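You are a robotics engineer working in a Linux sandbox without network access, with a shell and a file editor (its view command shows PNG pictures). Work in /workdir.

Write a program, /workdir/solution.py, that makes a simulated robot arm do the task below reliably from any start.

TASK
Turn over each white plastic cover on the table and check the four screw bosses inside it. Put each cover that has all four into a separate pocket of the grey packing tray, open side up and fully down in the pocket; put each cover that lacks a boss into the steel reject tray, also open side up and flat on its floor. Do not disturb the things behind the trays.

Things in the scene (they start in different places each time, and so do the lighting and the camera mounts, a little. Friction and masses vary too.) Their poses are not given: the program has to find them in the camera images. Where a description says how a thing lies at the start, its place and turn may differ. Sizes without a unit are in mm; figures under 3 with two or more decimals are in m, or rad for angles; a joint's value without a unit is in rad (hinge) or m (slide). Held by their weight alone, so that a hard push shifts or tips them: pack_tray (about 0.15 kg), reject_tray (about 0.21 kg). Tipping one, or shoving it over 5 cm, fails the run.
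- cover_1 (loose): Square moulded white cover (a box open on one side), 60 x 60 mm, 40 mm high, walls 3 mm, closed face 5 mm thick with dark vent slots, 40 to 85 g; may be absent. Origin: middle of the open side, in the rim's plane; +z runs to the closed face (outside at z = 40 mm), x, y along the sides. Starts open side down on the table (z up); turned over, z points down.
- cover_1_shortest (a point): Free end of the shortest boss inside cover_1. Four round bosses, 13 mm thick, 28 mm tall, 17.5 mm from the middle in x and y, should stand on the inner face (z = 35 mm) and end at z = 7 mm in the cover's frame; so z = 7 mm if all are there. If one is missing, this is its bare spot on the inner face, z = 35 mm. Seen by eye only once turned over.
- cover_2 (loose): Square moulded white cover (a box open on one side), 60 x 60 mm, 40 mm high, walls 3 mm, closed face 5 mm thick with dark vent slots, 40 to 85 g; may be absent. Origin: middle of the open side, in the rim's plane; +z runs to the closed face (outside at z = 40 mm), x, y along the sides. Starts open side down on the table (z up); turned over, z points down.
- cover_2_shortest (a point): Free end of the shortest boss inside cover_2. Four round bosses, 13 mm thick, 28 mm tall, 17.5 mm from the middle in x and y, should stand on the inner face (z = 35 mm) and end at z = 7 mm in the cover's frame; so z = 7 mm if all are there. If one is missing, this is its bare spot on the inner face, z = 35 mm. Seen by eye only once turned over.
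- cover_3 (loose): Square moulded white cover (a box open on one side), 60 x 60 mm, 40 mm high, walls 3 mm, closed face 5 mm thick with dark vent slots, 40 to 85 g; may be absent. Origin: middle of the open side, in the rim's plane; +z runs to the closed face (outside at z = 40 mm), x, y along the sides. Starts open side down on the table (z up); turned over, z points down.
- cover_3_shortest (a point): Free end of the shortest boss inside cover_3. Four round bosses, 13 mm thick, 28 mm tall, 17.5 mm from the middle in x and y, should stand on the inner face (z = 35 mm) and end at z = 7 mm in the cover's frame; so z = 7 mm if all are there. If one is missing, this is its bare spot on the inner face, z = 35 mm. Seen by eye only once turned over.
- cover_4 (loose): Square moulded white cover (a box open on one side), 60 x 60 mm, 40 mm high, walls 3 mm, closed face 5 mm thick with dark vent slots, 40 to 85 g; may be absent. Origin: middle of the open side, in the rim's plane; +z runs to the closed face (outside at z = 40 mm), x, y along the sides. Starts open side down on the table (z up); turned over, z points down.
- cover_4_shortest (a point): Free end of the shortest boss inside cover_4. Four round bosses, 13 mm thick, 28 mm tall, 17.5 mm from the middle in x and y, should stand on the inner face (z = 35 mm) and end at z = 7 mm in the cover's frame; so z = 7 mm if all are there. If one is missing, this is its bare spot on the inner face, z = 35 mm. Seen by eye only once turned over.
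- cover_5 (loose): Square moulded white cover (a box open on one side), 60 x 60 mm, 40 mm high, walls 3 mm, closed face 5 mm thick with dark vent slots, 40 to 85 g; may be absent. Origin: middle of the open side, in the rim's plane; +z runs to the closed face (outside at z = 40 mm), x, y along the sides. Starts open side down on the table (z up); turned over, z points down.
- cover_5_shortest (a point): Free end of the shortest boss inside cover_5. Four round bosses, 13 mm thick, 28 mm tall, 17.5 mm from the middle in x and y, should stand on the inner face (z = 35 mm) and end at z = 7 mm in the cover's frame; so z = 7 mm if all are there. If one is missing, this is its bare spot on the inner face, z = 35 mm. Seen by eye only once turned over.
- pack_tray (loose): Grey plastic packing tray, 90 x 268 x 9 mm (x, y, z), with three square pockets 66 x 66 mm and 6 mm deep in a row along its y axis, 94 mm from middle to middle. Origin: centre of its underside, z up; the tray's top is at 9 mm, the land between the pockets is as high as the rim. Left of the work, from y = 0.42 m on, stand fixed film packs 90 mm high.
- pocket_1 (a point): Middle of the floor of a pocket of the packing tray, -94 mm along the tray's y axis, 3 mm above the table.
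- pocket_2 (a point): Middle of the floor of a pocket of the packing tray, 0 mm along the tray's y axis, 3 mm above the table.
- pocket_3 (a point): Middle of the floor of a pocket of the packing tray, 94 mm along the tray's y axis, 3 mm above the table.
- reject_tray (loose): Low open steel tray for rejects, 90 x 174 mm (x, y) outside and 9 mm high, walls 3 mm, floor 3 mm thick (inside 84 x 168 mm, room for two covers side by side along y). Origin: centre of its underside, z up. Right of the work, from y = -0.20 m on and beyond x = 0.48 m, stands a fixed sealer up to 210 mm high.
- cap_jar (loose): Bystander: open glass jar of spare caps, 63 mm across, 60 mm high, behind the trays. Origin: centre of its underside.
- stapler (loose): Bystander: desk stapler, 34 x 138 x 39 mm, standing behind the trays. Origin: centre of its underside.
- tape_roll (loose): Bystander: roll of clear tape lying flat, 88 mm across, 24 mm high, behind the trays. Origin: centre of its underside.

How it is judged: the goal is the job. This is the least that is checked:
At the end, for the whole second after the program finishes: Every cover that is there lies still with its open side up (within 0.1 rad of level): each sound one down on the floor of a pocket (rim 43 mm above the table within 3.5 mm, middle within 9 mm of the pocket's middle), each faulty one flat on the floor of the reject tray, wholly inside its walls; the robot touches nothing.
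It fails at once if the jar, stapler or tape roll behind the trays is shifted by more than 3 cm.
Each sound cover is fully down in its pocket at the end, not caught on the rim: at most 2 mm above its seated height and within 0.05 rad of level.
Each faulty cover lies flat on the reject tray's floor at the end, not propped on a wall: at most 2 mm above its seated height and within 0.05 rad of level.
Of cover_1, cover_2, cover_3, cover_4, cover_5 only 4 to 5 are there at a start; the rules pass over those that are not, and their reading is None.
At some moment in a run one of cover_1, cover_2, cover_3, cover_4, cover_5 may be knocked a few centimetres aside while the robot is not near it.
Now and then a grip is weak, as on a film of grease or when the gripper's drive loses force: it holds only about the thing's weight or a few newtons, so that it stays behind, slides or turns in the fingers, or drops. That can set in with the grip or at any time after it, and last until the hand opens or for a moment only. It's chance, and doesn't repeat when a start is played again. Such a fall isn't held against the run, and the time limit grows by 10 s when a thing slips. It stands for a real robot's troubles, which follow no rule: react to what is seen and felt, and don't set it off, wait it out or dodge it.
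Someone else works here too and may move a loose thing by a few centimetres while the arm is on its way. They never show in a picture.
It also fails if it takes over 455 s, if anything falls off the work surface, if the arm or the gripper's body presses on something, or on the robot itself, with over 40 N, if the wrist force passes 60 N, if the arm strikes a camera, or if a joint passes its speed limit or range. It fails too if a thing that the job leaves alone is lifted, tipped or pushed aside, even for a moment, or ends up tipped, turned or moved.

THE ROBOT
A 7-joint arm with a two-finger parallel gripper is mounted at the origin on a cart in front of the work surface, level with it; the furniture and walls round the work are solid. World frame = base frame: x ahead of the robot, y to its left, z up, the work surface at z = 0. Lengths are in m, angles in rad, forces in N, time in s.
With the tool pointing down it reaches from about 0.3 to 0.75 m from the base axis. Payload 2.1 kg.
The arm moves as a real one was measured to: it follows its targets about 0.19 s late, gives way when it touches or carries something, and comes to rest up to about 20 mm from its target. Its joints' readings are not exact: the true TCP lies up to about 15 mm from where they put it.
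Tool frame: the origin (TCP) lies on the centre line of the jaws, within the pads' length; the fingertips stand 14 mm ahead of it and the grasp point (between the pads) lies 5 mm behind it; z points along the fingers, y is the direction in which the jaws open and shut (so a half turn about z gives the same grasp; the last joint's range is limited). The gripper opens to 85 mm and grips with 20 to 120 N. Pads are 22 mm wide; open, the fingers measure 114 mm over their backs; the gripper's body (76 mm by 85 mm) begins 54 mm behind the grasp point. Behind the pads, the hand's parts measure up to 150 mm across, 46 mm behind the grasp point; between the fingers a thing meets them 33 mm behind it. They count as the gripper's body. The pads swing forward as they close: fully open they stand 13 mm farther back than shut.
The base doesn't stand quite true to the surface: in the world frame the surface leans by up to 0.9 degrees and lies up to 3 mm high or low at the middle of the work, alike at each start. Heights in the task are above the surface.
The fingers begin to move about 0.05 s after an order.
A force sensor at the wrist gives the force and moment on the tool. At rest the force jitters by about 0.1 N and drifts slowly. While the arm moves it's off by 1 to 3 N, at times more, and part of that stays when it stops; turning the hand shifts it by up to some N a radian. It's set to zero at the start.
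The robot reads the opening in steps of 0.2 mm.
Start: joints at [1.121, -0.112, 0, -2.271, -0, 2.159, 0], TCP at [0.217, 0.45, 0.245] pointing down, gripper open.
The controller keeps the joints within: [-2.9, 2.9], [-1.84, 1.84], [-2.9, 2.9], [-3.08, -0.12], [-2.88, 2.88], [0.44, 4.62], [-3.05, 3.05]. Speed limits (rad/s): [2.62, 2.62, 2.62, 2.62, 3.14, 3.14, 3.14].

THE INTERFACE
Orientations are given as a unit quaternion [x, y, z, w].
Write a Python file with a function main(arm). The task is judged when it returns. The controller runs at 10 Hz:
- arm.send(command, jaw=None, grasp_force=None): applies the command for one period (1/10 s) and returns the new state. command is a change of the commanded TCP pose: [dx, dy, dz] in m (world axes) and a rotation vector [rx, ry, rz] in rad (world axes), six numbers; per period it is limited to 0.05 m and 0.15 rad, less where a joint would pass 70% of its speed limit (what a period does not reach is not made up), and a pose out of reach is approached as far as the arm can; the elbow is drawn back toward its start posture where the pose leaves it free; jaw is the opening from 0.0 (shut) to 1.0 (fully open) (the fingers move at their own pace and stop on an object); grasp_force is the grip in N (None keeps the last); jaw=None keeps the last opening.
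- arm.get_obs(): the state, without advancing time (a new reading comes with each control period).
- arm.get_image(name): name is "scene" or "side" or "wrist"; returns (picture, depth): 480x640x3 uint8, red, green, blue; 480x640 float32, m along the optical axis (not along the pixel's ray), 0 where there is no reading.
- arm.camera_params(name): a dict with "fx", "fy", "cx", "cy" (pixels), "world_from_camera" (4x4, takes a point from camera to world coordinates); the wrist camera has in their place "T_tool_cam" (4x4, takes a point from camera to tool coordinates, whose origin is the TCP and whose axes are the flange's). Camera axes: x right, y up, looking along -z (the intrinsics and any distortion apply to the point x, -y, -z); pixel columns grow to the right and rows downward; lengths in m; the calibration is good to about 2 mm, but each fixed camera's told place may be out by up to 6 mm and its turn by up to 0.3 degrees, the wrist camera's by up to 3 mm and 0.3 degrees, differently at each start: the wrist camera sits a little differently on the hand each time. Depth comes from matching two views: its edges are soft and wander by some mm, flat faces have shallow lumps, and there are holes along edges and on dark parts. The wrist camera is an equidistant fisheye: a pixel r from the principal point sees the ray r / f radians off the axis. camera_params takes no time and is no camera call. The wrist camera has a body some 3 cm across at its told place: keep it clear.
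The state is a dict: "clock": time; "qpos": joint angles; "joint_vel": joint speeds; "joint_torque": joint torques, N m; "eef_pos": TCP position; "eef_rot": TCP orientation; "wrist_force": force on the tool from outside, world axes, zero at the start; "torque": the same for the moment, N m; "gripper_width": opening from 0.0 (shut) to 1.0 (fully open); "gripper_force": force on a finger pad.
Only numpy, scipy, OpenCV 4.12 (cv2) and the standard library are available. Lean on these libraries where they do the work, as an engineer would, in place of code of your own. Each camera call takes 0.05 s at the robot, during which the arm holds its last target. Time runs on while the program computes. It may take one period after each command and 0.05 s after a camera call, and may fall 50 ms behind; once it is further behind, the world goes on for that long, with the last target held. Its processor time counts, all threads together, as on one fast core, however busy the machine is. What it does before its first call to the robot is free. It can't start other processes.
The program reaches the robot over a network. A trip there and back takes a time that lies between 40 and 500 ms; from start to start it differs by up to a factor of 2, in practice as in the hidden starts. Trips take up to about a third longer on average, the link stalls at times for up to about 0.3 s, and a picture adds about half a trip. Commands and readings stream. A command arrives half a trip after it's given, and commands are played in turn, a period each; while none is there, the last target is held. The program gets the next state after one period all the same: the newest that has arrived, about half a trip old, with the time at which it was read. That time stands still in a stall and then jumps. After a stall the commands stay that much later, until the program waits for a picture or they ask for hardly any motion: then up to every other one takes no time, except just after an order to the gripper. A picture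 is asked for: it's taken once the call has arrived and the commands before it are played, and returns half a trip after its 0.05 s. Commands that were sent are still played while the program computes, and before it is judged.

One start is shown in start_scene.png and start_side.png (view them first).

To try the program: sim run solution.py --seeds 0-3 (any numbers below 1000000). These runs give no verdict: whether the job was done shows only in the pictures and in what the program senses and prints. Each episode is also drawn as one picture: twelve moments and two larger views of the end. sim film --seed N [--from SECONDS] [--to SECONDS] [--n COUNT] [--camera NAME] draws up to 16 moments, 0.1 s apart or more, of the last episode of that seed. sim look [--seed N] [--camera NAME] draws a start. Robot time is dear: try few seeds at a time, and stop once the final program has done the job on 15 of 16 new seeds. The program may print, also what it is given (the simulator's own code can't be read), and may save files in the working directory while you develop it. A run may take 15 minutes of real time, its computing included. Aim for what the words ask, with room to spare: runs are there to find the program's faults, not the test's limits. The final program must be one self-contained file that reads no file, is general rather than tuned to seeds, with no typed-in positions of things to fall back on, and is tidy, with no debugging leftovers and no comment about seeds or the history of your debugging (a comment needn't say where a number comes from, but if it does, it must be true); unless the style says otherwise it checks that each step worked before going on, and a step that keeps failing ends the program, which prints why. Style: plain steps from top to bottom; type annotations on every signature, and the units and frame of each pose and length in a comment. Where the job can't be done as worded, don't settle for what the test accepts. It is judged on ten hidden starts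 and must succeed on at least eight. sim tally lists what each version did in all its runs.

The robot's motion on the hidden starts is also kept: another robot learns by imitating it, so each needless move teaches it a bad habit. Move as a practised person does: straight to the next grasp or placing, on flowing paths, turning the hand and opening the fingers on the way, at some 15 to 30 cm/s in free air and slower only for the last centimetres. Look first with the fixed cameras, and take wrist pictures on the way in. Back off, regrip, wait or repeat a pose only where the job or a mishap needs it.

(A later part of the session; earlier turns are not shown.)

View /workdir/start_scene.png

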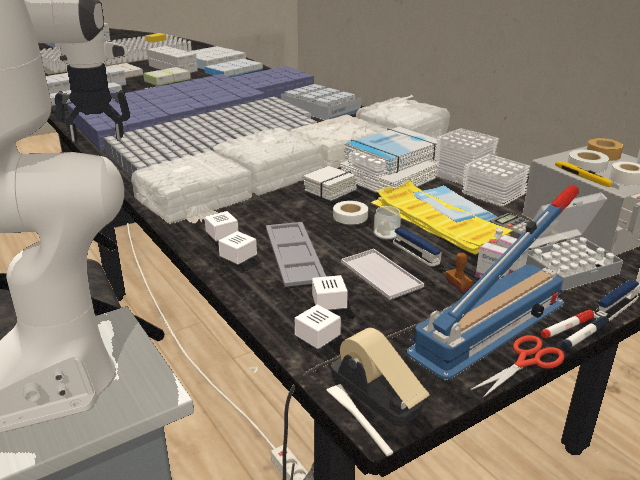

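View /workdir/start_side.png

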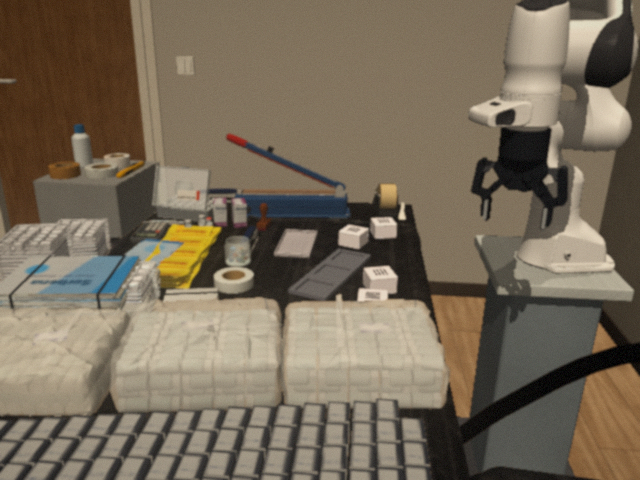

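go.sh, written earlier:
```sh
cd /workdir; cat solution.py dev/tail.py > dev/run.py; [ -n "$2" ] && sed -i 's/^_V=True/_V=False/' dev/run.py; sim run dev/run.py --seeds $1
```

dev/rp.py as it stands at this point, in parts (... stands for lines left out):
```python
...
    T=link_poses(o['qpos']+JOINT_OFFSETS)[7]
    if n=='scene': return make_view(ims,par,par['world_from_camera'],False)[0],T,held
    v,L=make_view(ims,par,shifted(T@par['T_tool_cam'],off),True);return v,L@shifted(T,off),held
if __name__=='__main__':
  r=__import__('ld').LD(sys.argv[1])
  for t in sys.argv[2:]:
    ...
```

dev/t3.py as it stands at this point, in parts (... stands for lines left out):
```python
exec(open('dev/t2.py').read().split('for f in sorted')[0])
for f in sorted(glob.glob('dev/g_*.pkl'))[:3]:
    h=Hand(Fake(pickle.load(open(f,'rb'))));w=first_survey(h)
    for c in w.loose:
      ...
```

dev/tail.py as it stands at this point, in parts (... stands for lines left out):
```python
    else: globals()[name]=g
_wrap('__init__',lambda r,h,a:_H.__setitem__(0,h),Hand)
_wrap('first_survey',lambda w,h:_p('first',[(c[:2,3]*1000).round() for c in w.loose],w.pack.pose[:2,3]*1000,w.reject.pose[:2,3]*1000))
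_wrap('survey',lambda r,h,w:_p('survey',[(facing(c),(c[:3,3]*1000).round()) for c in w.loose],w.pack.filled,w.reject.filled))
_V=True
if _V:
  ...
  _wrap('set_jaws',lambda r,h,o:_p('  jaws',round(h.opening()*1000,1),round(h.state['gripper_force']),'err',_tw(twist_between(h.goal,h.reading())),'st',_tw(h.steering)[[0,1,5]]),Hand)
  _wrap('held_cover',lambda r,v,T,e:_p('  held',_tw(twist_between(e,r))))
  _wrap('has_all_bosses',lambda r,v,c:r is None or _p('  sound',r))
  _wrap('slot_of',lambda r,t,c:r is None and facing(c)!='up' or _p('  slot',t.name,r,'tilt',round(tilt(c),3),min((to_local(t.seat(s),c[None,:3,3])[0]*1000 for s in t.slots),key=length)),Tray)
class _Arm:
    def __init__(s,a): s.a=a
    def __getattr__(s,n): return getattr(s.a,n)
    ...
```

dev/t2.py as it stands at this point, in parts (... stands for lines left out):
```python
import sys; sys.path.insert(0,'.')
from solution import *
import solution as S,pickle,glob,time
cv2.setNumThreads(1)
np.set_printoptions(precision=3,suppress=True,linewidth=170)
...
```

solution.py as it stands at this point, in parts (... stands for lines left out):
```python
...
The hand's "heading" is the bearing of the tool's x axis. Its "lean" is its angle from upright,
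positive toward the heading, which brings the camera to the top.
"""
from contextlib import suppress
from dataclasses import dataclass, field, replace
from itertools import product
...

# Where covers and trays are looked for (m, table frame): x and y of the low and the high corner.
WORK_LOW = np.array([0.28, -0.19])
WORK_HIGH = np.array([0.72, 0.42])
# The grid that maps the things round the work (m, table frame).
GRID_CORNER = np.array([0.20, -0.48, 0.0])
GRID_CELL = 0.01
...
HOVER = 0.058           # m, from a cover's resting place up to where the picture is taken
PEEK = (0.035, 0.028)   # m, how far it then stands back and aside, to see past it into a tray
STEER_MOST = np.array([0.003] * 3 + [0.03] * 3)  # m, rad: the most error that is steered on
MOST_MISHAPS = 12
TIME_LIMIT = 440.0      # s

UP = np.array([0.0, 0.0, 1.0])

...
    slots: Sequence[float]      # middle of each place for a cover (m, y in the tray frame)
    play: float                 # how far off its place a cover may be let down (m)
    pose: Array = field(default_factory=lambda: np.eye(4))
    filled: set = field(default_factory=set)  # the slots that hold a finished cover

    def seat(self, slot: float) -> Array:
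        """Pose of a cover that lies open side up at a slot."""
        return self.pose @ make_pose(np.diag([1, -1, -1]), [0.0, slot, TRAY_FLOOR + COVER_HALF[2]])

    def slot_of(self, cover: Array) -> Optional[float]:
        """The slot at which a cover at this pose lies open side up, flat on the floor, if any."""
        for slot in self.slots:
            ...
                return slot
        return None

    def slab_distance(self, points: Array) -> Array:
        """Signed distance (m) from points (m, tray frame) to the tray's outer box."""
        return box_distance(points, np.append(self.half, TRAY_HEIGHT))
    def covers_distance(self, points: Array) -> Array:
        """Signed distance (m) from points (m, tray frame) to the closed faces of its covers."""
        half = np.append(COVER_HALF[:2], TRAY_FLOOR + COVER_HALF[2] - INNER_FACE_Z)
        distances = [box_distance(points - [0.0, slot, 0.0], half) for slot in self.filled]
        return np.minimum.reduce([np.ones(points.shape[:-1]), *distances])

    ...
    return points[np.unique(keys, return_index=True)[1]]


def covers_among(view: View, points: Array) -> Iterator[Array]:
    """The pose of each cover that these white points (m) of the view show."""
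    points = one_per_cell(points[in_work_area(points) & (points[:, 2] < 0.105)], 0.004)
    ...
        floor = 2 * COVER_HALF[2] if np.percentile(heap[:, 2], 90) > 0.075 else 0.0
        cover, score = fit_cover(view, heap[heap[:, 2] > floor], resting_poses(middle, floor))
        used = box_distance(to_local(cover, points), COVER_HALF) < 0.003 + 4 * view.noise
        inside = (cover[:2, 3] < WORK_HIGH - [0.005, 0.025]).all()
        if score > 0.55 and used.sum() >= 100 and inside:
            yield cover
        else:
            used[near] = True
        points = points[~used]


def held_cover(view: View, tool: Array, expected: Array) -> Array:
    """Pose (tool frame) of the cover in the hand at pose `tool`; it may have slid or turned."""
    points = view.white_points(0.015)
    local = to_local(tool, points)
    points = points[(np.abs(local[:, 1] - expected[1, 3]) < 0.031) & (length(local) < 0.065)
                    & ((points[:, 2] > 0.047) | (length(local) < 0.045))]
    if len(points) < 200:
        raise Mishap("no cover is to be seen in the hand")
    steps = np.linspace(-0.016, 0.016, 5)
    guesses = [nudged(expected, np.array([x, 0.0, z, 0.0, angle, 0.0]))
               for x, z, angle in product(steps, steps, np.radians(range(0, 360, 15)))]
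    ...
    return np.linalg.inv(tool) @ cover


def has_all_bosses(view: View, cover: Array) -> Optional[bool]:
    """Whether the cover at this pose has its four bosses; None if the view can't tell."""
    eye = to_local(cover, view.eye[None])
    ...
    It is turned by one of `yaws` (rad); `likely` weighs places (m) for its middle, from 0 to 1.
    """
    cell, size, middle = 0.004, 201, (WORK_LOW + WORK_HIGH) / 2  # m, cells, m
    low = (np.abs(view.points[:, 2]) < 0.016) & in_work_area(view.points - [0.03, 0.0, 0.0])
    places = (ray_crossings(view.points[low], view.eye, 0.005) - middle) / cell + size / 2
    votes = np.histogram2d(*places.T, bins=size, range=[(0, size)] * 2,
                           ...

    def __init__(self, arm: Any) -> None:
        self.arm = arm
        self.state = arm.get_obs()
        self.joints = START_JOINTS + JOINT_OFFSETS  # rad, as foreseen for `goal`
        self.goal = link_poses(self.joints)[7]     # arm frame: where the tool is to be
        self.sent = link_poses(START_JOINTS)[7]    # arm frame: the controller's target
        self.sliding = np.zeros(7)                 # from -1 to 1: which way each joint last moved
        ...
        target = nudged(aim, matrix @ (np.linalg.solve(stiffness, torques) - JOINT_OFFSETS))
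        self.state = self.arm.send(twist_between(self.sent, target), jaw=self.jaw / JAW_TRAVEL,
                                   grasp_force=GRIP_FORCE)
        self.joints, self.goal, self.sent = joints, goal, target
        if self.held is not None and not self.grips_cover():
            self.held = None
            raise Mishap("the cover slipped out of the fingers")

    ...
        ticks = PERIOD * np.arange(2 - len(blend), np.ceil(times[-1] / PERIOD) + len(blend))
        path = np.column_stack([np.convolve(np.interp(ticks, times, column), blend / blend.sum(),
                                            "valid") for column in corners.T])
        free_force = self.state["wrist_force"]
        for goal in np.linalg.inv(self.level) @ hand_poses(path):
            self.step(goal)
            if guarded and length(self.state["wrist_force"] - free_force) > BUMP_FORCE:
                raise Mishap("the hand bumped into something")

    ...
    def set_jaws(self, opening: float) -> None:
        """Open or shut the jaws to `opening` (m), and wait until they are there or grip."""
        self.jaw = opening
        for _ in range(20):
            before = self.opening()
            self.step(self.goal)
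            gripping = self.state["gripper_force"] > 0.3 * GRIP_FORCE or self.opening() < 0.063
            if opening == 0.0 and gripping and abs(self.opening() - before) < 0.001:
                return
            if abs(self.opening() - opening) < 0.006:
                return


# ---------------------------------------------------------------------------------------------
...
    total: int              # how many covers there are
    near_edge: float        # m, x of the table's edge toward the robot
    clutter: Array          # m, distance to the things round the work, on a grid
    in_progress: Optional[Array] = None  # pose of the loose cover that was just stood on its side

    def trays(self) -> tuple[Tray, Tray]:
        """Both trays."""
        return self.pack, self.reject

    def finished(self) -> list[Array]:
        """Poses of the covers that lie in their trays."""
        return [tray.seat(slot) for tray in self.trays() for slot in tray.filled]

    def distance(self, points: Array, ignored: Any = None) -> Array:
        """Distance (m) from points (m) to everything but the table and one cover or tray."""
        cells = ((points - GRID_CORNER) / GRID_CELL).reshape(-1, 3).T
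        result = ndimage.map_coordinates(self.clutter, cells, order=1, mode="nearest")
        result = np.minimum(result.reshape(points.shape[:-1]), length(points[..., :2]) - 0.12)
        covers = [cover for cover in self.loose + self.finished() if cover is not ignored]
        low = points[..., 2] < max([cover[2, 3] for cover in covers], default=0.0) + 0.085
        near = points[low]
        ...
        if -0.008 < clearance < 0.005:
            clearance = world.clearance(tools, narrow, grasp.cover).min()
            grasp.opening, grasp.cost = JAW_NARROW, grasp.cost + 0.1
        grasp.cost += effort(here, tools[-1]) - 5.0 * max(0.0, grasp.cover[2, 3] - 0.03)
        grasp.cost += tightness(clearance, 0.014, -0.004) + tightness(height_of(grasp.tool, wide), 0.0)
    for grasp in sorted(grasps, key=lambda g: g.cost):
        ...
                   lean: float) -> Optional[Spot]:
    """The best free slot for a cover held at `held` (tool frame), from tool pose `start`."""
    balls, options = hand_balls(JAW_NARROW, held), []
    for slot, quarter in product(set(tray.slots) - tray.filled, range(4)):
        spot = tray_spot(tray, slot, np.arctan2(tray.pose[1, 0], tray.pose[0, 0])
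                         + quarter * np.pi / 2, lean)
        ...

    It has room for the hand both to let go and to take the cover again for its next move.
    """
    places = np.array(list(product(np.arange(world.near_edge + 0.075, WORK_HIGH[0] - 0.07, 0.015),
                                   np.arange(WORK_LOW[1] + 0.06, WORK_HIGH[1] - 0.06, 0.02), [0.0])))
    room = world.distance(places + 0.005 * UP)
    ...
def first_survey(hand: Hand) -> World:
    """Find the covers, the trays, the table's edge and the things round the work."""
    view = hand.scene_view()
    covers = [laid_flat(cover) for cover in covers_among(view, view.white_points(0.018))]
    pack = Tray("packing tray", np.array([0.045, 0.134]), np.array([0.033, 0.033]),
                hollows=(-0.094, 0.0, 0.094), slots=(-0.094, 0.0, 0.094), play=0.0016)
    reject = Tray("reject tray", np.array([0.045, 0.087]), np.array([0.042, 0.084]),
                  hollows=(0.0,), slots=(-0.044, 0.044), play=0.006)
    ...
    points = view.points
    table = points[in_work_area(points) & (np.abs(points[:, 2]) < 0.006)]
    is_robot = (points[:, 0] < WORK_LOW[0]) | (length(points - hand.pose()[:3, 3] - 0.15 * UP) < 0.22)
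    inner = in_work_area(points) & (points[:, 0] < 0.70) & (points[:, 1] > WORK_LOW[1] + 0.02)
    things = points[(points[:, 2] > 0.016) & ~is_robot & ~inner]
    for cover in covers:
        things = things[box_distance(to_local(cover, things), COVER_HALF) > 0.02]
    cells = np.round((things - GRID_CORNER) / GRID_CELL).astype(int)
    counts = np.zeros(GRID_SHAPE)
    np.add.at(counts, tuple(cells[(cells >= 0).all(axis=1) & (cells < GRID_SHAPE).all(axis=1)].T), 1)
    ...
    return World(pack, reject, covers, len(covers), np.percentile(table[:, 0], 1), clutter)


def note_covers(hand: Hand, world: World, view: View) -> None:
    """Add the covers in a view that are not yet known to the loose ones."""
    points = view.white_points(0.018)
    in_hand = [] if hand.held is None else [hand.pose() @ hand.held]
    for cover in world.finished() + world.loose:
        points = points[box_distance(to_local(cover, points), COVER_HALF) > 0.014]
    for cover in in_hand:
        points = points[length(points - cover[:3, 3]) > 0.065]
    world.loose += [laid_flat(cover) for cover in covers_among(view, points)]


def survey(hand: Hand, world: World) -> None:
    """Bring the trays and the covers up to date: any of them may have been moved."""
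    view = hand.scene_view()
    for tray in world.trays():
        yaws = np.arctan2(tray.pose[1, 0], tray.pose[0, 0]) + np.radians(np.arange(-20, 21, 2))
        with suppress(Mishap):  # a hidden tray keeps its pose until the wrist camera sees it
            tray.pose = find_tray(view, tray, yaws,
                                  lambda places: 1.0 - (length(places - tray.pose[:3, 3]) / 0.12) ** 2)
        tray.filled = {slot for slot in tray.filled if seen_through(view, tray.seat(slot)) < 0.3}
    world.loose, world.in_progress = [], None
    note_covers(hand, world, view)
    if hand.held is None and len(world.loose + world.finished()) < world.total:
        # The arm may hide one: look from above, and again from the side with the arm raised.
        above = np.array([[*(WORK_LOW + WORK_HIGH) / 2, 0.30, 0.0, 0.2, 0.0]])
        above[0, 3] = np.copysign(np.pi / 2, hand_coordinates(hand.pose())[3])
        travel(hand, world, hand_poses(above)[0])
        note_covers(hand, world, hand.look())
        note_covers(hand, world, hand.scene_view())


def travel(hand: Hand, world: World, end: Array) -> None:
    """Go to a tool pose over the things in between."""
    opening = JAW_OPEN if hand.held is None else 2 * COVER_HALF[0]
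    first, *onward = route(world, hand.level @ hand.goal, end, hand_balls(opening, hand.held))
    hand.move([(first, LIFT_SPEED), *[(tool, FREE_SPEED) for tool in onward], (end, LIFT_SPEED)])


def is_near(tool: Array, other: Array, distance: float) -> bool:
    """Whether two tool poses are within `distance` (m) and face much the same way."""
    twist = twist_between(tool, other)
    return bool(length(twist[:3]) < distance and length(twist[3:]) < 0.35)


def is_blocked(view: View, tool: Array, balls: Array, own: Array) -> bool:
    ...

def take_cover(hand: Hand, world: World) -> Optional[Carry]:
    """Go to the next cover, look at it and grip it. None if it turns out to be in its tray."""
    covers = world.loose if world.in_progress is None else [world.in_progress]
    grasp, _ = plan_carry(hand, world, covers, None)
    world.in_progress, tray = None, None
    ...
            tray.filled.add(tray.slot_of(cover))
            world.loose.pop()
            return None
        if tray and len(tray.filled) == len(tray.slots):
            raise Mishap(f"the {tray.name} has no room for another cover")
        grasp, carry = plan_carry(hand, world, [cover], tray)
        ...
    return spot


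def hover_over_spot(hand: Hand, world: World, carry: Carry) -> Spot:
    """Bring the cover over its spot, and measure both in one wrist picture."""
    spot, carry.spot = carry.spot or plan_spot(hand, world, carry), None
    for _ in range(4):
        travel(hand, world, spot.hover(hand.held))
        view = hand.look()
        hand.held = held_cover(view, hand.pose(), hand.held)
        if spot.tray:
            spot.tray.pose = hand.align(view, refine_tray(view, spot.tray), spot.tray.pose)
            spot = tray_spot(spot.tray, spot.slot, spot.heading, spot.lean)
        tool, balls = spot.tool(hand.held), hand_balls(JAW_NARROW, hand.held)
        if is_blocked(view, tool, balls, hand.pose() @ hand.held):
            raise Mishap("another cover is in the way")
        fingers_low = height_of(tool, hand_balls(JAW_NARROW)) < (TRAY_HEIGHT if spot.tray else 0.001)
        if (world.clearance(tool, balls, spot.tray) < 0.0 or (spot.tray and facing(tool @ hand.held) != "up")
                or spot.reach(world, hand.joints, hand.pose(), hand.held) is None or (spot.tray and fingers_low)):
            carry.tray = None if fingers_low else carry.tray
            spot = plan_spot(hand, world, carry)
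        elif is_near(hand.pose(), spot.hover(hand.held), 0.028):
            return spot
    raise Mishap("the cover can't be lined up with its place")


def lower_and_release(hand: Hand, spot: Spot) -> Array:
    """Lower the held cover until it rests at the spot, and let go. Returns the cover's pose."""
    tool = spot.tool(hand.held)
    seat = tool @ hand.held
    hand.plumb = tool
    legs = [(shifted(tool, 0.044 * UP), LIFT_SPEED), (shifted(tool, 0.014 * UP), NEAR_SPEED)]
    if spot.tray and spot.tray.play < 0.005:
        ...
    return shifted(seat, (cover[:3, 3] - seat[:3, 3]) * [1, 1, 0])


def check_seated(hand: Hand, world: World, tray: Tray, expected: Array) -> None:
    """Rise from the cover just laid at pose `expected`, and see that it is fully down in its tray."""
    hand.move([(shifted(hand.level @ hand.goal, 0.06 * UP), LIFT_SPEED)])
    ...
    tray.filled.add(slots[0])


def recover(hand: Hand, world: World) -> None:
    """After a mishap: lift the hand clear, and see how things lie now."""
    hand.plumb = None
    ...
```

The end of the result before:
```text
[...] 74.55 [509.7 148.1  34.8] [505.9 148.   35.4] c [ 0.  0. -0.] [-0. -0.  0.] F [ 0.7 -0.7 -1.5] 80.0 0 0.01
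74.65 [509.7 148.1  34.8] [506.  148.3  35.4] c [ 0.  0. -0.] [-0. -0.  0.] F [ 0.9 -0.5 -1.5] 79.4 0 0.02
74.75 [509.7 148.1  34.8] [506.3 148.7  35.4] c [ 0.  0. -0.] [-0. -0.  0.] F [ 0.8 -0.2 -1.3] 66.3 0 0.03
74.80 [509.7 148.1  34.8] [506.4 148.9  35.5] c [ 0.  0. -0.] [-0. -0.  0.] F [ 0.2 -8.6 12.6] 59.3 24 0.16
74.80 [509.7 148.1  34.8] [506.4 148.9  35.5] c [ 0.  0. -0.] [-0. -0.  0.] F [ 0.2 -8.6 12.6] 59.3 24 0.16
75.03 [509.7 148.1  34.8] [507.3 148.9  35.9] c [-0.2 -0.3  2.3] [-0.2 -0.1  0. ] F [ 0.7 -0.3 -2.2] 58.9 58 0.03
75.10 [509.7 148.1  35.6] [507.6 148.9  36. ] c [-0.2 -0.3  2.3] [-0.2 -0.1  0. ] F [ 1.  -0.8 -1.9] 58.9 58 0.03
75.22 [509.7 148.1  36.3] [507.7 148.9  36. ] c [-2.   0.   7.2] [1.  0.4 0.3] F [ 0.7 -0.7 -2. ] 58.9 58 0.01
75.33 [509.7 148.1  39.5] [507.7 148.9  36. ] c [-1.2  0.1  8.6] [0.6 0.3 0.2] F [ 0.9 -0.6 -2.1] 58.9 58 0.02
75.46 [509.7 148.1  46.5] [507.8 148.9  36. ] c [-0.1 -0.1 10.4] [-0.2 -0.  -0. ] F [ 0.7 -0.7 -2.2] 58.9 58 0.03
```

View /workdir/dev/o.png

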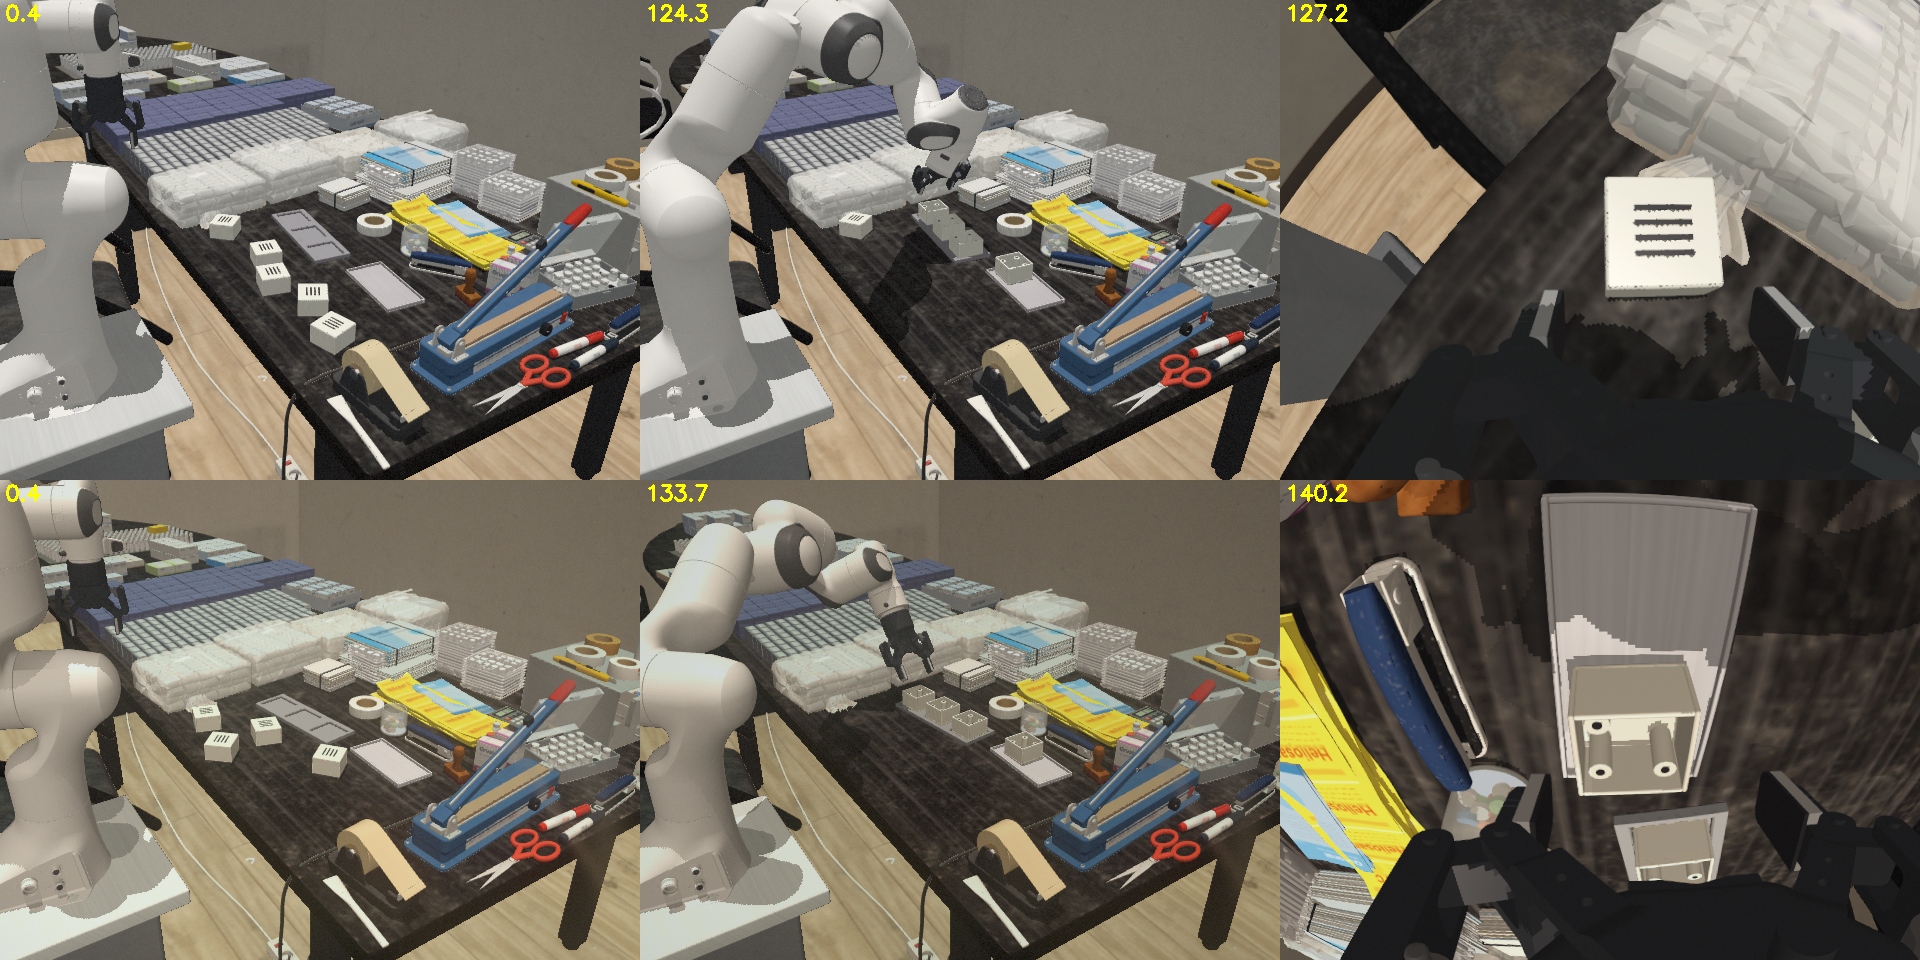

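```bash
cd /workdir; cat > dev/ph.py <<'E'
exec(open('dev/rp.py').read().split("if __name__")[0])
import glob,ld,solution as S
cv2.setNumThreads(1)
src=open('solution.py').read();i=src.index('def covers_among');j=src.index('def held_cover')
exec(src[i:j].replace("and inside","").replace("yield cover","yield cover,score,used.sum()").replace("0.55","0.3"))
def top(v,c):
    z=c[2,3]+np.abs(c[2,:3])@COVER_HALF
    near=length(v.points[:,:2]-c[:2,3])<.25;P=v.points[near];X=ray_crossings(P,v.eye,z)
    l=to_local(c,np.c_[X,np.full(len(X),c[2,3])]);m=box_distance(l,COVER_HALF)<-.004
    return np.median(P[m,2]-z)*1000 if m.sum() else -99
views=[]
for f in sorted(glob.glob('dev/g_*.pkl')):
    ims,p=pickle.load(open(f,'rb'))['scene'];views.append((f[-7:],0,ims,p))
for n in sorted(glob.glob('dev/r_*.s')):
    for p in ld.LD(n[:-2])['pics']:
        if p[0]=='scene': views.append((n[-8:],p[3]['clock'],p[1],p[2]))
R=[]
for n,t,ims,p in views:
    v=make_view(ims,p,p['world_from_camera'],False)[0]
    for c,s,u in covers_among(v,v.white_points(.018)):
        R.append((c[0,3],s,u,seen_through(v,c)))
        if c[1,3]>.375 and c[0,3]<.5 or c[0,3]>.69 or s<.7: print(n,round(t),facing(c),(c[:3,3]*1000).round(),'s %.2f u %d thr %.2f tilt %.2f top %.1f'%(s,u,seen_through(v,c),tilt(c),top(v,c)))
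R=np.array(R);np.set_printoptions(precision=2)
for m in (R[:,0]<.55,R[:,0]>=.55): print(np.percentile(R[m],[1,5,50,95],axis=0))
E
OMP_NUM_THREADS=1 python3 dev/ph.py
```

```text
998.pkl 0 side [731. 112.  22.] s 0.84 u 144 thr 0.05 tilt 0.08 top -7.8
051195.s 61 down [417. 393.  18.] s 0.92 u 345 thr 0.00 tilt 0.13 top -5.2
051195.s 93 down [414. 392.  17.] s 0.92 u 381 thr 0.00 tilt 0.10 top -3.6
051195.s 124 down [414. 392.  18.] s 0.92 u 373 thr 0.00 tilt 0.07 top -2.4
051195.s 130 down [414. 392.  18.] s 0.92 u 356 thr 0.00 tilt 0.08 top -3.9
051195.s 135 down [416. 393.  18.] s 0.93 u 344 thr 0.00 tilt 0.13 top -4.6
051195.s 140 down [418. 394.  18.] s 0.93 u 357 thr 0.00 tilt 0.19 top -7.2
051195.s 144 down [417. 393.  15.] s 0.93 u 364 thr 0.00 tilt 0.14 top -5.9
051195.s 149 down [418. 393.  17.] s 0.92 u 367 thr 0.00 tilt 0.07 top -3.2
051195.s 154 down [415. 395.  17.] s 0.91 u 338 thr 0.00 tilt 0.12 top -4.5
051195.s 157 down [416. 396.  18.] s 0.92 u 349 thr 0.00 tilt 0.09 top -3.1
231083.s 1 side [731. 112.  22.] s 0.84 u 144 thr 0.05 tilt 0.08 top -7.8
231083.s 33 side [730. 118.  26.] s 0.84 u 126 thr 0.08 tilt 0.25 top -17.9
231083.s 65 side [733. 113.  21.] s 0.83 u 138 thr 0.04 tilt 0.10 top -7.3
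231083.s 90 side [732. 119.  22.] s 0.81 u 114 thr 0.10 tilt 0.05 top -10.1
243493.s 0 up [431. 387.  18.] s 0.70 u 115 thr 0.03 tilt 0.10 top -17.4
[[  0.37   0.77 190.88   0.  ]
 [  0.37   0.82 329.8    0.  ]
 [  0.46   0.93 427.     0.  ]
 [  0.55   0.95 513.8    0.  ]]
[[  0.56   0.74 121.73   0.  ]
 [  0.59   0.76 156.35   0.  ]
 [  0.62   0.82 404.5    0.  ]
 [  0.68   0.86 498.2    0.02]]
```

```bash
cd /workdir; python3 - <<'E'
exec(open('dev/ed.py').read())
rep("WORK_HIGH = np.array([0.72, 0.42])","WORK_HIGH = np.array([0.75, 0.42])")
rep("WORK_HIGH[0] - 0.07, 0.015)","WORK_HIGH[0] - 0.10, 0.015)")
rep("in_work_area(view.points - [0.03, 0.0, 0.0])","in_work_area(view.points)")
rep('''        inside = (cover[:2, 3] < WORK_HIGH - [0.005, 0.025]).all()
        if score > 0.55 and used.sum() >= 100 and inside:
''','''        # Near the other white things round the work, it takes a fuller view to be sure.
        enough = 100 if (cover[:2, 3] < WORK_HIGH - 0.05).all() else 220
        sunk = cover[2, 3] < np.abs(cover[2, :3]) @ COVER_HALF - 0.012
        if score > 0.55 and used.sum() >= enough and not sunk and in_work_area(cover[None, :3, 3]):
''')
# trays remember where their covers lie
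rep('''    filled: set = field(default_factory=set)  # the slots that hold a finished cover
''','''    # For each slot that holds a finished cover: how far off the slot it lies (m, tray frame).
    filled: dict[float, Array] = field(default_factory=dict)
''')
between("    def slot_of(","    def slab_distance(",'''    def cover_at(self, slot: float) -> Array:
        """Pose of the finished cover at a slot."""
        return shifted(self.seat(slot), self.pose[:3, :3] @ self.filled[slot])

    def slot_near(self, cover: Array) -> Optional[float]:
        """The slot that a cover at this pose is at or nearly at, if any."""
        return next((slot for slot in self.slots
                     if length(cover[:2, 3] - self.seat(slot)[:2, 3]) < 0.016), None)

    def seats(self, cover: Array, slack: float = 1.0) -> bool:
        """Whether a cover at this pose lies at a slot, open side up and flat on the floor."""
        return (self.slot_near(cover) is not None and facing(cover) == "up"
                and tilt(cover) < 0.04 * slack
                and abs(cover[2, 3] - TRAY_FLOOR - COVER_HALF[2]) < 0.0017 * slack)

    def note_finished(self, cover: Array) -> None:
        """Record a finished cover at this pose; an offset within the cameras' error is none."""
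        slot = self.slot_near(cover)
        offset = (to_local(self.pose, cover[None, :3, 3])[0] - [0.0, slot, 0.0]) * [1, 1, 0]
        self.filled[slot] = offset * (length(offset) > 0.008)

''')
rep("box_distance(points - [0.0, slot, 0.0], half) for slot in self.filled]","box_distance(points - offset - [0.0, slot, 0.0], half)\n                     for slot, offset in self.filled.items()]")
rep("[tray.seat(slot) for tray in self.trays() for slot in tray.filled]","[tray.cover_at(slot) for tray in self.trays() for slot in tray.filled]")
rep("set(tray.slots) - tray.filled,","set(tray.slots) - set(tray.filled),")
rep("    in_progress: Optional[Array] = None  # pose of the loose cover that was just stood on its side\n","")
rep('''    def finished(self)''','''    def tray_for(self, sound: Optional[bool]) -> Optional[Tray]:
        """The tray for a sound or a faulty cover; None if it is not known which it is."""
        return None if sound is None else self.pack if sound else self.reject

    def urgency(self, cover: Array) -> int:
        """Which loose covers go first: those on a tray or on another, then those begun with."""
        on_tray = any(tray.slab_distance(to_local(tray.pose, cover[None, :3, 3]) * [1, 1, 0]) < 0.015
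                      for tray in self.trays())
        return 2 if on_tray or cover[2, 3] > 0.045 else int(facing(cover) != "down")

    def finished(self)''')
rep("grasp.cost += effort(here, tools[-1]) - 5.0 * max(0.0, grasp.cover[2, 3] - 0.03)","grasp.cost += effort(here, tools[-1])")
between("    steps = np.linspace(-0.016, 0.016, 5)","def has_all_bosses",'''    points = one_per_cell(points, 0.002)
    for steps in (np.linspace(-0.008, 0.008, 3), np.linspace(-0.032, 0.032, 9)):
        guesses = [nudged(expected, np.array([x, 0.0, z, 0.0, angle, 0.0]))
                   for x, z, angle in product(steps, steps, np.radians(range(0, 360, 15)))]
        cover, score = fit_cover(view, points, tool @ np.array(guesses))
        if score > 0.8:
            break
    if score < 0.55:
        raise Mishap("the cover in the hand can't be made out")
    return np.linalg.inv(tool) @ cover


''')
rep("(length(local) < 0.065)","(length(local) < 0.075)")
# force baseline
rep("        self.state = arm.get_obs()\n","        self.state = arm.get_obs()\n        self.forces = deque([self.state[\"wrist_force\"]], maxlen=7)  # N, the last readings\n")
rep("        self.joints, self.goal, self.sent = joints, goal, target\n","        self.joints, self.goal, self.sent = joints, goal, target\n        self.forces.append(self.state[\"wrist_force\"])\n")
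rep('''        free_force = self.state["wrist_force"]
''','''        free_force = np.median(self.forces, axis=0)
''')
rep('''            if guarded and length(self.state["wrist_force"] - free_force) > BUMP_FORCE:''','''            pushes = length(np.array(self.forces)[-2:] - free_force)
            if guarded and pushes.min() > BUMP_FORCE:''')
rep("from contextlib","from collections import deque\nfrom contextlib")
between("        for _ in range(20):\n            before = self.opening()","# -----",'''        for _ in range(20):
            before, clock = self.opening(), self.state["clock"]
            self.step(self.goal)
            stopped = self.state["clock"] > clock and abs(self.opening() - before) < 0.001
            if abs(self.opening() - opening) < 0.006 or (opening == 0.0 and stopped and before < 0.066):
                return


''')
rep('''    covers = [laid_flat(cover) for cover in covers_among(view, view.white_points(0.018))]
''','''    covers = [laid_flat(cover) for cover in covers_among(view, view.white_points(0.018))
              if cover[0, 3] < BYSTANDERS_X]
''')
rep("inner = in_work_area(points) & (points[:, 0] < 0.70) & (points[:, 1] > WORK_LOW[1] + 0.02)","inner = in_work_area(points - [0.0, 0.02, 0.0]) & in_work_area(points) & (points[:, 0] < BYSTANDERS_X)")
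rep("# The grid that maps","BYSTANDERS_X = 0.69  # m: what stands beyond this at the start is left alone\n# The grid that maps")
rep('''    cells = np.round((things''','''    for tray in (pack, reject):
        things = things[tray.slab_distance(to_local(tray.pose, things)) > 0.012]
    cells = np.round((things''')
between("def note_covers(","def travel(",'''def note_covers(hand: Hand, world: World, view: View) -> None:
    """Note where the finished covers lie in a view, and add any new ones to the loose covers."""
    points = view.white_points(0.018)
    points = points[in_work_area(points)]
    points = points[world.clutter_distance(points) > 0.004]
    for cover in world.loose:
        points = points[box_distance(to_local(cover, points), COVER_HALF) > 0.014]
    if hand.held is not None:
        points = points[length(points - (hand.pose() @ hand.held)[:3, 3]) > 0.065]
    for cover in covers_among(view, points):
        tray = next((tray for tray in world.trays() if tray.slot_near(cover) in tray.filled), None)
        if tray:
            tray.note_finished(cover)
        elif all(length(cover[:3, 3] - other[:3, 3]) > 0.038 for other in world.finished()):
            world.loose.append(laid_flat(cover))


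def look_from_above(hand: Hand, world: World, place: Array) -> View:
    """A wrist picture of the work, with the upright hand's TCP at `place` (m)."""
    travel(hand, world, hand_poses(np.array([[*place, np.arctan2(place[1], place[0]), 0.0, 0.0]]))[0])
    return hand.look()


def survey(hand: Hand, world: World) -> None:
    """Bring the trays and the covers up to date: any of them may have been moved."""
    view = hand.scene_view()
    for tray in world.trays():
        yaws = np.arctan2(tray.pose[1, 0], tray.pose[0, 0]) + np.radians(np.arange(-20, 21, 2))
        with suppress(Mishap):  # a hidden tray keeps its pose until the wrist camera sees it
            tray.pose = find_tray(view, tray, yaws,
                                  lambda places: 1.0 - (length(places - tray.pose[:3, 3]) / 0.12) ** 2)
        tray.filled = {slot: offset for slot, offset in tray.filled.items()
                       if seen_through(view, tray.cover_at(slot)) < 0.2}
    world.loose = []
    note_covers(hand, world, view)
    if hand.held is None and not world.loose and len(world.finished()) < world.total:
        # The arm may hide one: look from above, and again from the side with the arm raised.
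        middle = np.append((WORK_LOW + WORK_HIGH) / 2 + [0.06, 0.0], 0.26)
        note_covers(hand, world, look_from_above(hand, world, middle))
        note_covers(hand, world, hand.scene_view())


''')
rep('''    def distance(self, points: Array, ignored: Any = None) -> Array:
        """Distance (m) from points (m) to everything but the table and one cover or tray."""
        cells = ((points - GRID_CORNER) / GRID_CELL).reshape(-1, 3).T
        result = ndimage.map_coordinates(self.clutter, cells, order=1, mode="nearest")
        result = np.minimum(result.reshape(points.shape[:-1]), length(points[..., :2]) - 0.12)
''','''    def clutter_distance(self, points: Array) -> Array:
        """Distance (m) from points (m) to the things round the work and to the robot's base."""
        cells = ((points - GRID_CORNER) / GRID_CELL).reshape(-1, 3).T
        result = ndimage.map_coordinates(self.clutter, cells, order=1, mode="nearest")
        return np.minimum(result.reshape(points.shape[:-1]), length(points[..., :2]) - 0.12)

    def distance(self, points: Array, ignored: Any = None) -> Array:
        """Distance (m) from points (m) to everything but the table and one cover or tray."""
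        result = self.clutter_distance(points)
''')
between("    covers = world.loose if world.in_progress","        if tray and len(tray.filled)",'''    most = max(map(world.urgency, world.loose))
    try:
        grasp, _ = plan_carry(hand, world, [c for c in world.loose if world.urgency(c) == most], None)
    except Mishap:
        grasp, _ = plan_carry(hand, world, world.loose, None)
    tray = None
    for _ in range(3):
        hand.jaw = grasp.opening
        travel(hand, world, backed_off(grasp.tool, LOOK_BACK))
        view, cover = sight_cover(hand, world, grasp.cover)
        tray = world.tray_for(has_all_bosses(view, cover)) or tray
        if tray and tray.seats(cover):
            tray.note_finished(world.loose.pop())
            return None
''')
between("def hover_over_spot(","def lower_and_release(",'''def hover_over_spot(hand: Hand, world: World, carry: Carry) -> Spot:
    """Bring the cover over its spot, and measure both in one wrist picture."""
    spot, carry.spot = carry.spot or plan_spot(hand, world, carry), None
    for _ in range(4):
        travel(hand, world, spot.hover(hand.held))
        view = hand.look()
        hand.held = held_cover(view, hand.pose(), hand.held)
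        fits = True
        if spot.tray:
            spot.tray.pose = hand.align(view, refine_tray(view, spot.tray), spot.tray.pose)
            spot = tray_spot(spot.tray, spot.slot, spot.heading, spot.lean)
            carry.tray = world.tray_for(has_all_bosses(view, hand.pose() @ hand.held)) or carry.tray
            tool = spot.tool(hand.held)
            if facing(tool @ hand.held) != "up" or height_of(tool, hand_balls(JAW_NARROW)) < TRAY_HEIGHT:
                carry.tray = None  # it has slipped so far that it needs a new grip
            fits = carry.tray is spot.tray
        tool, balls = spot.tool(hand.held), hand_balls(JAW_NARROW, hand.held)
        if is_blocked(view, tool, balls, hand.pose() @ hand.held):
            raise Mishap("another cover is in the way")
        if (not fits or world.clearance(tool, balls, spot.tray) < 0.0
                or spot.reach(world, hand.joints, hand.pose(), hand.held) is None):
            spot = plan_spot(hand, world, carry)
        elif is_near(hand.pose(), spot.hover(hand.held), 0.028):
            return spot
    raise Mishap("the cover can't be lined up with its place")


''')
between("def check_seated(","def recover(",'''def cover_near(view: View, expected: Array) -> Optional[Array]:
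    """Pose of the cover that a wrist view shows at about pose `expected`, if it shows one."""
    points = view.white_points(0.012)
    points = points[box_distance(to_local(expected, points), COVER_HALF) < 0.015]
    return next(covers_among(view, points), None)


def check_seated(hand: Hand, tray: Tray, expected: Array) -> None:
    """Rise from the cover just laid at pose `expected`, and see that it is fully down in its tray."""
    hand.move([(shifted(hand.level @ hand.goal, 0.06 * UP), LIFT_SPEED)])
    cover = cover_near(hand.look(), expected)
    if cover is None or not tray.seats(cover):
        raise Mishap(f"a cover is not fully down in the {tray.name}")
    tray.note_finished(cover)


def check_all_seated(hand: Hand, world: World) -> None:
    """Withdraw over the trays. A cover that was knocked askew since it was laid is loose again."""
    places = np.array(world.finished())[:, :3, 3]
    middle = (places[:, 1].min() + places[:, 1].max()) / 2
    view = look_from_above(hand, world, np.array([min(places[:, 0].max(), 0.64), middle, 0.19]))
    for tray in world.trays():
        with suppress(Mishap):
            tray.pose = refine_tray(view, tray)
        for slot in list(tray.filled):
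            cover = cover_near(view, tray.cover_at(slot))
            if cover is not None and not tray.seats(cover, slack=1.5):
                del tray.filled[slot]
                world.loose.append(cover)


''')
s=s[:s.index("def main(")]+'''def do_job(hand: Hand, world: World) -> Optional[str]:
    """Move the covers one grip at a time. Returns why it had to stop, or None when all is done."""
    carry, mishaps, grips, upset, checked = None, 0, 0, False, False
    while upset or hand.held is not None or world.loose or not checked:
        if mishaps > MOST_MISHAPS:
            return "too many mishaps"
        if grips > MOST_GRIPS:
            return "no way was found to get a cover into its tray"
        if hand.state["clock"] > TIME_LIMIT:
            return "out of time"
        try:
            if upset:
                recover(hand, world)
                upset = False
            elif hand.held is not None:
                spot = hover_over_spot(hand, world, carry)
                cover = lower_and_release(hand, spot)
                if spot.tray:
                    check_seated(hand, spot.tray, cover)
                    survey(hand, world)
                else:
                    world.loose.append(cover)
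            elif world.loose:
                grips += 1
                carry = take_cover(hand, world)
            elif world.finished():
                check_all_seated(hand, world)
                checked = True
            else:
                return "no cover is to be seen"
        except Mishap as mishap:
            print(f"{hand.state['clock']:.0f} s: {mishap}.")
            mishaps, upset = mishaps + 1, True
    return "a cover is lost from sight" if len(world.finished()) < world.total else None


def main(arm: Any) -> None:
    """Look at the table, do the job, and print how it ended."""
    cv2.setNumThreads(1)
    hand = Hand(arm)
    try:
        world = first_survey(hand)
    except Mishap as mishap:
        print(f"Stopped: {mishap}.")
        return
    trouble = do_job(hand, world)
    print("Done." if trouble is None else f"Stopped: {trouble}.",
          f"Of {world.total} covers, {len(world.pack.filled)} are packed",
          f"and {len(world.reject.filled)} rejected.")
'''
rep("MOST_MISHAPS = 12\n","MOST_MISHAPS = 12\nMOST_GRIPS = 26\n")
save()
t=open('dev/tail.py').read()
i=t.index("  _wrap('slot_of'");j=t.index("class _Arm")
t=t[:i]+"""  _wrap('seats',lambda r,t,c,*a:facing(c)!='up' or _p('  slot',t.name,r,'tilt',round(tilt(c),3),min((to_local(t.seat(s),c[None,:3,3])[0]*1000 for s in t.slots),key=length)),Tray)
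"""+t[j:]
t=t.replace("w.pack.filled,w.reject.filled","{k:round(length(v)*1000) for k,v in w.pack.filled.items()},{k:round(length(v)*1000) for k,v in w.reject.filled.items()}")
open('dev/tail.py','w').write(t)
E
python3 -c "import solution"; rm dev/r_*; bash dev/go.sh 3 > dev/o3.txt & sleep 3; sim run dev/run.py --seeds 8-10 > dev/out1.txt; wait; cat dev/o3.txt >> dev/out1.txt; grep -vE '^\s+\[[0-9.]+\]  +(look|jaws|align|held|sound)' dev/out1.txt | cut -c1-250
```

```text
seed 8: ran (172.98 s, 5.04 s of it while the program computed)
  peaks (forces smoothed over 0.04 s; joint_speed as a share of its limit): {'wrist_N': 9.43, 'joint_speed': 0.44}; upsets: ['cover_1 was moved 16 mm at 3.0 s', 'cover_5 knocked at 33.7 s']
  printed:
    [0.4] first [array([380., 194.]), array([545.,  24.]), array([499., 207.]), array([413., 337.])] [625.6 247.7] [671. -33.]
    [31.1]   slot reject tray True tilt 0.008 [-0.2 -0.8  0.2]
    [31.6] survey [('down', array([390., 205.,  20.])), ('down', array([499., 206.,  20.]))] {} {-0.044: 0}
    49 s: another cover is in the hand's way.
    [52.0] survey [('side', array([421., 117.,  30.])), ('down', array([545.,  24.,  20.])), ('up', array([677.,   0.,  20.])), ('down', array([494., 199.,  20.]))] {} {}
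    [54.7]   slot reject tray True tilt 0.008 [ 9.7  6.7 -0.1]
    [79.9]   slot packing tray True tilt 0.012 [ 0.2 -0.9 -0.1]
    [80.4] survey [('down', array([498., 205.,  20.]))] {-0.094: 0} {0.044: 10}
    97 s: another cover is in the hand's way.
    [100.7] survey [('side', array([512., 187.,  30.]))] {-0.094: 0} {0.044: 10}
    104 s: another cover is in the hand's way.
    [106.9] survey [('side', array([512., 186.,  30.])), ('down', array([546.,  22.,  20.]))] {-0.094: 0} {0.044: 11}
    [123.6]   slot packing tray True tilt 0.022 [ 0.2 -1.6 -0.2]
    [124.1] survey [('down', array([545.,  22.,  20.]))] {-0.094: 0, 0.0: 0} {0.044: 11}
    [153.8]   slot packing tray True tilt 0.007 [ 0.6 -1.1 -0.3]
    [154.4] survey [] {-0.094: 0, 0.0: 0, 0.094: 0} {0.044: 12}
    [157.6]   slot packing tray False tilt 0.064 [ 1.3 -3.1  1.7]
    [157.6]   slot packing tray True tilt 0.011 [ 0.8 -2.9  0.4]
    [157.6]   slot packing tray True tilt 0.013 [ 1.4 -2.7 -0.2]
    [157.6]   slot reject tray True tilt 0.019 [ 3.9 14.9  0.4]
    [159.8]   slot packing tray False tilt 0.105 [ 1.3 -3.1 -2.1]
    [170.7]   slot packing tray True tilt 0.011 [-0.  -0.7  0.2]
    [171.2] survey [] {0.0: 0, 0.094: 0, -0.094: 9} {0.044: 14}
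    Done. Of 4 covers, 3 are packed and 1 rejected.
    /workdir/dev/r_21689233
seed 9: ran (121.37 s, 3.74 s of it while the program computed)
  peaks (forces smoothed over 0.04 s; joint_speed as a share of its limit): {'wrist_N': 7.09, 'joint_speed': 0.48}; upsets: ['cover_1 was moved 22 mm at 4.2 s', 'cover_4 knocked at 61.2 s']
  printed:
    [0.4] first [array([ 479., -107.]), array([425.,  26.]), array([497., 134.]), array([495., 237.])] [649.3 222.7] [644.8 -48.3]
    [30.8]   slot packing tray True tilt 0.001 [-0.6  1.6  0.1]
    [31.3] survey [('down', array([ 479., -107.,   20.])), ('down', array([405.,  17.,  20.])), ('down', array([498., 134.,  20.]))] {0.094: 0} {}
    [58.4]   slot packing tray True tilt 0.005 [-0.7 -1.1  0.2]
    [58.9] survey [('down', array([ 478., -106.,   20.])), ('down', array([404.,  16.,  20.]))] {0.094: 0, -0.094: 0} {}
    [86.2]   slot reject tray True tilt 0.008 [-0.1  0.5  0.2]
    [86.7] survey [('down', array([406.,  17.,  20.]))] {0.094: 0, -0.094: 0} {0.044: 10}
    [115.6]   slot packing tray True tilt 0.022 [-0.6  1.9  0.1]
    [116.1] survey [] {0.094: 0, -0.094: 0, 0.0: 0} {0.044: 9}
    [119.5]   slot packing tray True tilt 0.019 [-0.9 -0.3  1.1]
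    [119.5]   slot packing tray True tilt 0.012 [-3.6 -4.4  0.8]
    [119.5]   slot packing tray True tilt 0.018 [-1.   1.2  0.5]
    [119.5]   slot reject tray True tilt 0.011 [-0.1  0.7  0.7]
    Done. Of 4 covers, 3 are packed and 1 rejected.
    /workdir/dev/r_21622727
seed 10: ran (167.62 s, 5.05 s of it while the program computed)
  peaks (forces smoothed over 0.04 s; joint_speed as a share of its limit): {'wrist_N': 7.14, 'joint_speed': 0.49}; upsets: ['cover_3 knocked at 17.9 s']
  printed:
    [0.4] first [array([ 427., -115.]), array([456., -11.]), array([516.,  88.]), array([422., 215.]), array([517., 202.])] [657.7 237.1] [611.1 -54.7]
    [30.2]   slot reject tray True tilt 0.007 [ 0.3 -0.8  0.1]
    [30.8] survey [('down', array([455., -10.,  20.])), ('down', array([517.,  87.,  20.])), ('down', array([ 473., -125.,   20.])), ('down', array([423., 213.,  20.]))] {} {0.044: 10}
    [59.5]   slot reject tray True tilt 0.011 [ 0.5 -0.4  0.6]
    [60.1] survey [('down', array([ 474., -123.,   20.])), ('down', array([453., -11.,  20.])), ('down', array([421., 213.,  20.]))] {} {0.044: 10, -0.044: 0}
    67 s: the cover slipped out of the fingers.
    [69.9] survey [('down', array([ 473., -128.,   20.])), ('down', array([420., 214.,  20.])), ('down', array([455., -10.,  20.]))] {} {0.044: 10, -0.044: 13}
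    [99.1]   slot packing tray True tilt 0.006 [ 1.3 -0.5  0.3]
    [99.7] survey [('down', array([ 472., -128.,   20.])), ('down', array([422., 213.,  20.]))] {-0.094: 0} {0.044: 13, -0.044: 10}
    [130.3]   slot packing tray True tilt 0.008 [1.3 0.4 0.3]
    [130.9] survey [('down', array([ 472., -128.,   20.]))] {-0.094: 0, 0.0: 0} {0.044: 11, -0.044: 10}
    [161.6]   slot packing tray True tilt 0.009 [ 0.9 -0.6 -0. ]
    [162.2] survey [] {-0.094: 11, 0.0: 0, 0.094: 9} {0.044: 13, -0.044: 9}
    [165.8]   slot packing tray True tilt 0.044 [2.5 0.  1.5]
    [165.8]   slot packing tray True tilt 0.015 [2.6 0.6 0.6]
    [165.8]   slot packing tray True tilt 0.018 [ 1.9 -0.8  0.1]
    [165.8]   slot reject tray True tilt 0.017 [ 0.8 -0.  -0.2]
    [165.8]   slot reject tray True tilt 0.012 [ 0.7  0.4 -0. ]
    Done. Of 5 covers, 3 are packed and 2 rejected.
    /workdir/dev/r_21672132
seed 8 drawn, picture: /workdir/pics/film_27_8.png
seed 9 drawn, picture: /workdir/pics/film_27_9.png
seed 10 drawn, picture: /workdir/pics/film_27_10.png
3 run
seed 3: ran (198.37 s, 8.38 s of it while the program computed)
  peaks (forces smoothed over 0.04 s; joint_speed as a share of its limit): {'wrist_N': 7.83, 'joint_speed': 0.44}; upsets: ['cover_1 was moved 25 mm at 22.9 s', 'cover_5 knocked at 36.8 s']
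  printed:
    [0.4] first [array([ 429., -125.]), array([424.,  96.]), array([453., -13.]), array([458., 200.]), array([435., 374.])] [611.7 269.7] [625.8 -21.1]
    [30.2]   slot reject tray True tilt 0.01 [-1.  -1.   0.2]
    [30.8] survey [('down', array([423.,  96.,  20.])), ('down', array([453., -14.,  20.])), ('down', array([ 418., -102.,   20.])), ('down', array([432., 374.,  20.]))] {} {0.044: 0}
    [60.5]   slot packing tray True tilt 0.018 [0.7 2.2 0. ]
    [61.2] survey [('down', array([ 418., -103.,   20.])), ('down', array([425.,  95.,  20.])), ('down', array([415., 394.,  20.]))] {-0.094: 0} {0.044: 9}
    [92.2]   slot packing tray True tilt 0.014 [ 0.4 -1.9  0. ]
    [92.7] survey [('down', array([ 417., -101.,   20.])), ('down', array([417., 392.,  20.]))] {-0.094: 0, 0.0: 11} {0.044: 12}
    [123.5]   slot packing tray True tilt 0.002 [0.6 0.9 0.1]
    [124.0] survey [('down', array([416., 393.,  20.]))] {-0.094: 0, 0.0: 0, 0.094: 0} {0.044: 12}
    [164.2]   slot reject tray True tilt 0.01 [-0.3 -0.1  0.1]
    [164.7] survey [('down', array([629., -14.,  20.]))] {-0.094: 0, 0.0: 0, 0.094: 0} {0.044: 12, -0.044: 0}
    168 s: a cover is not where it was.
    [170.5] survey [('down', array([626., -31.,  20.]))] {-0.094: 0, 0.0: 0, 0.094: 0} {0.044: 13, -0.044: 0}
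    173 s: a cover is not where it was.
    [175.5] survey [('down', array([628., -12.,  20.]))] {-0.094: 0, 0.0: 0, 0.094: 0} {0.044: 13, -0.044: 8}
    178 s: a cover is not where it was.
    [180.4] survey [('down', array([612., 317.,  20.]))] {-0.094: 0, 0.0: 0, 0.094: 0} {0.044: 0, -0.044: 0}
    184 s: a cover is not where it was.
    [186.8] survey [('down', array([626., -31.,  20.])), ('down', array([613., 317.,  20.]))] {-0.094: 0, 0.0: 0, 0.094: 0} {0.044: 9, -0.044: 8}
    190 s: a cover is not where it was.
    [192.4] survey [] {-0.094: 0, 0.0: 9, 0.094: 0} {0.044: 11, -0.044: 8}
    [196.3]   slot packing tray True tilt 0.01 [0.3 0.3 0.2]
    [196.3]   slot packing tray True tilt 0.035 [-0.2 -2.2  0.7]
    [196.3]   slot packing tray True tilt 0.016 [ 0.7 -0.6  1.1]
    [196.3]   slot reject tray True tilt 0.025 [ 0.3 -1.6  0.3]
    [196.3]   slot reject tray True tilt 0.013 [-0.4  1.6  0.1]
    Done. Of 5 covers, 3 are packed and 2 rejected.
    /workdir/dev/r_21692981
seed 3 drawn, picture: /workdir/pics/film_24_3.png
1 run
```

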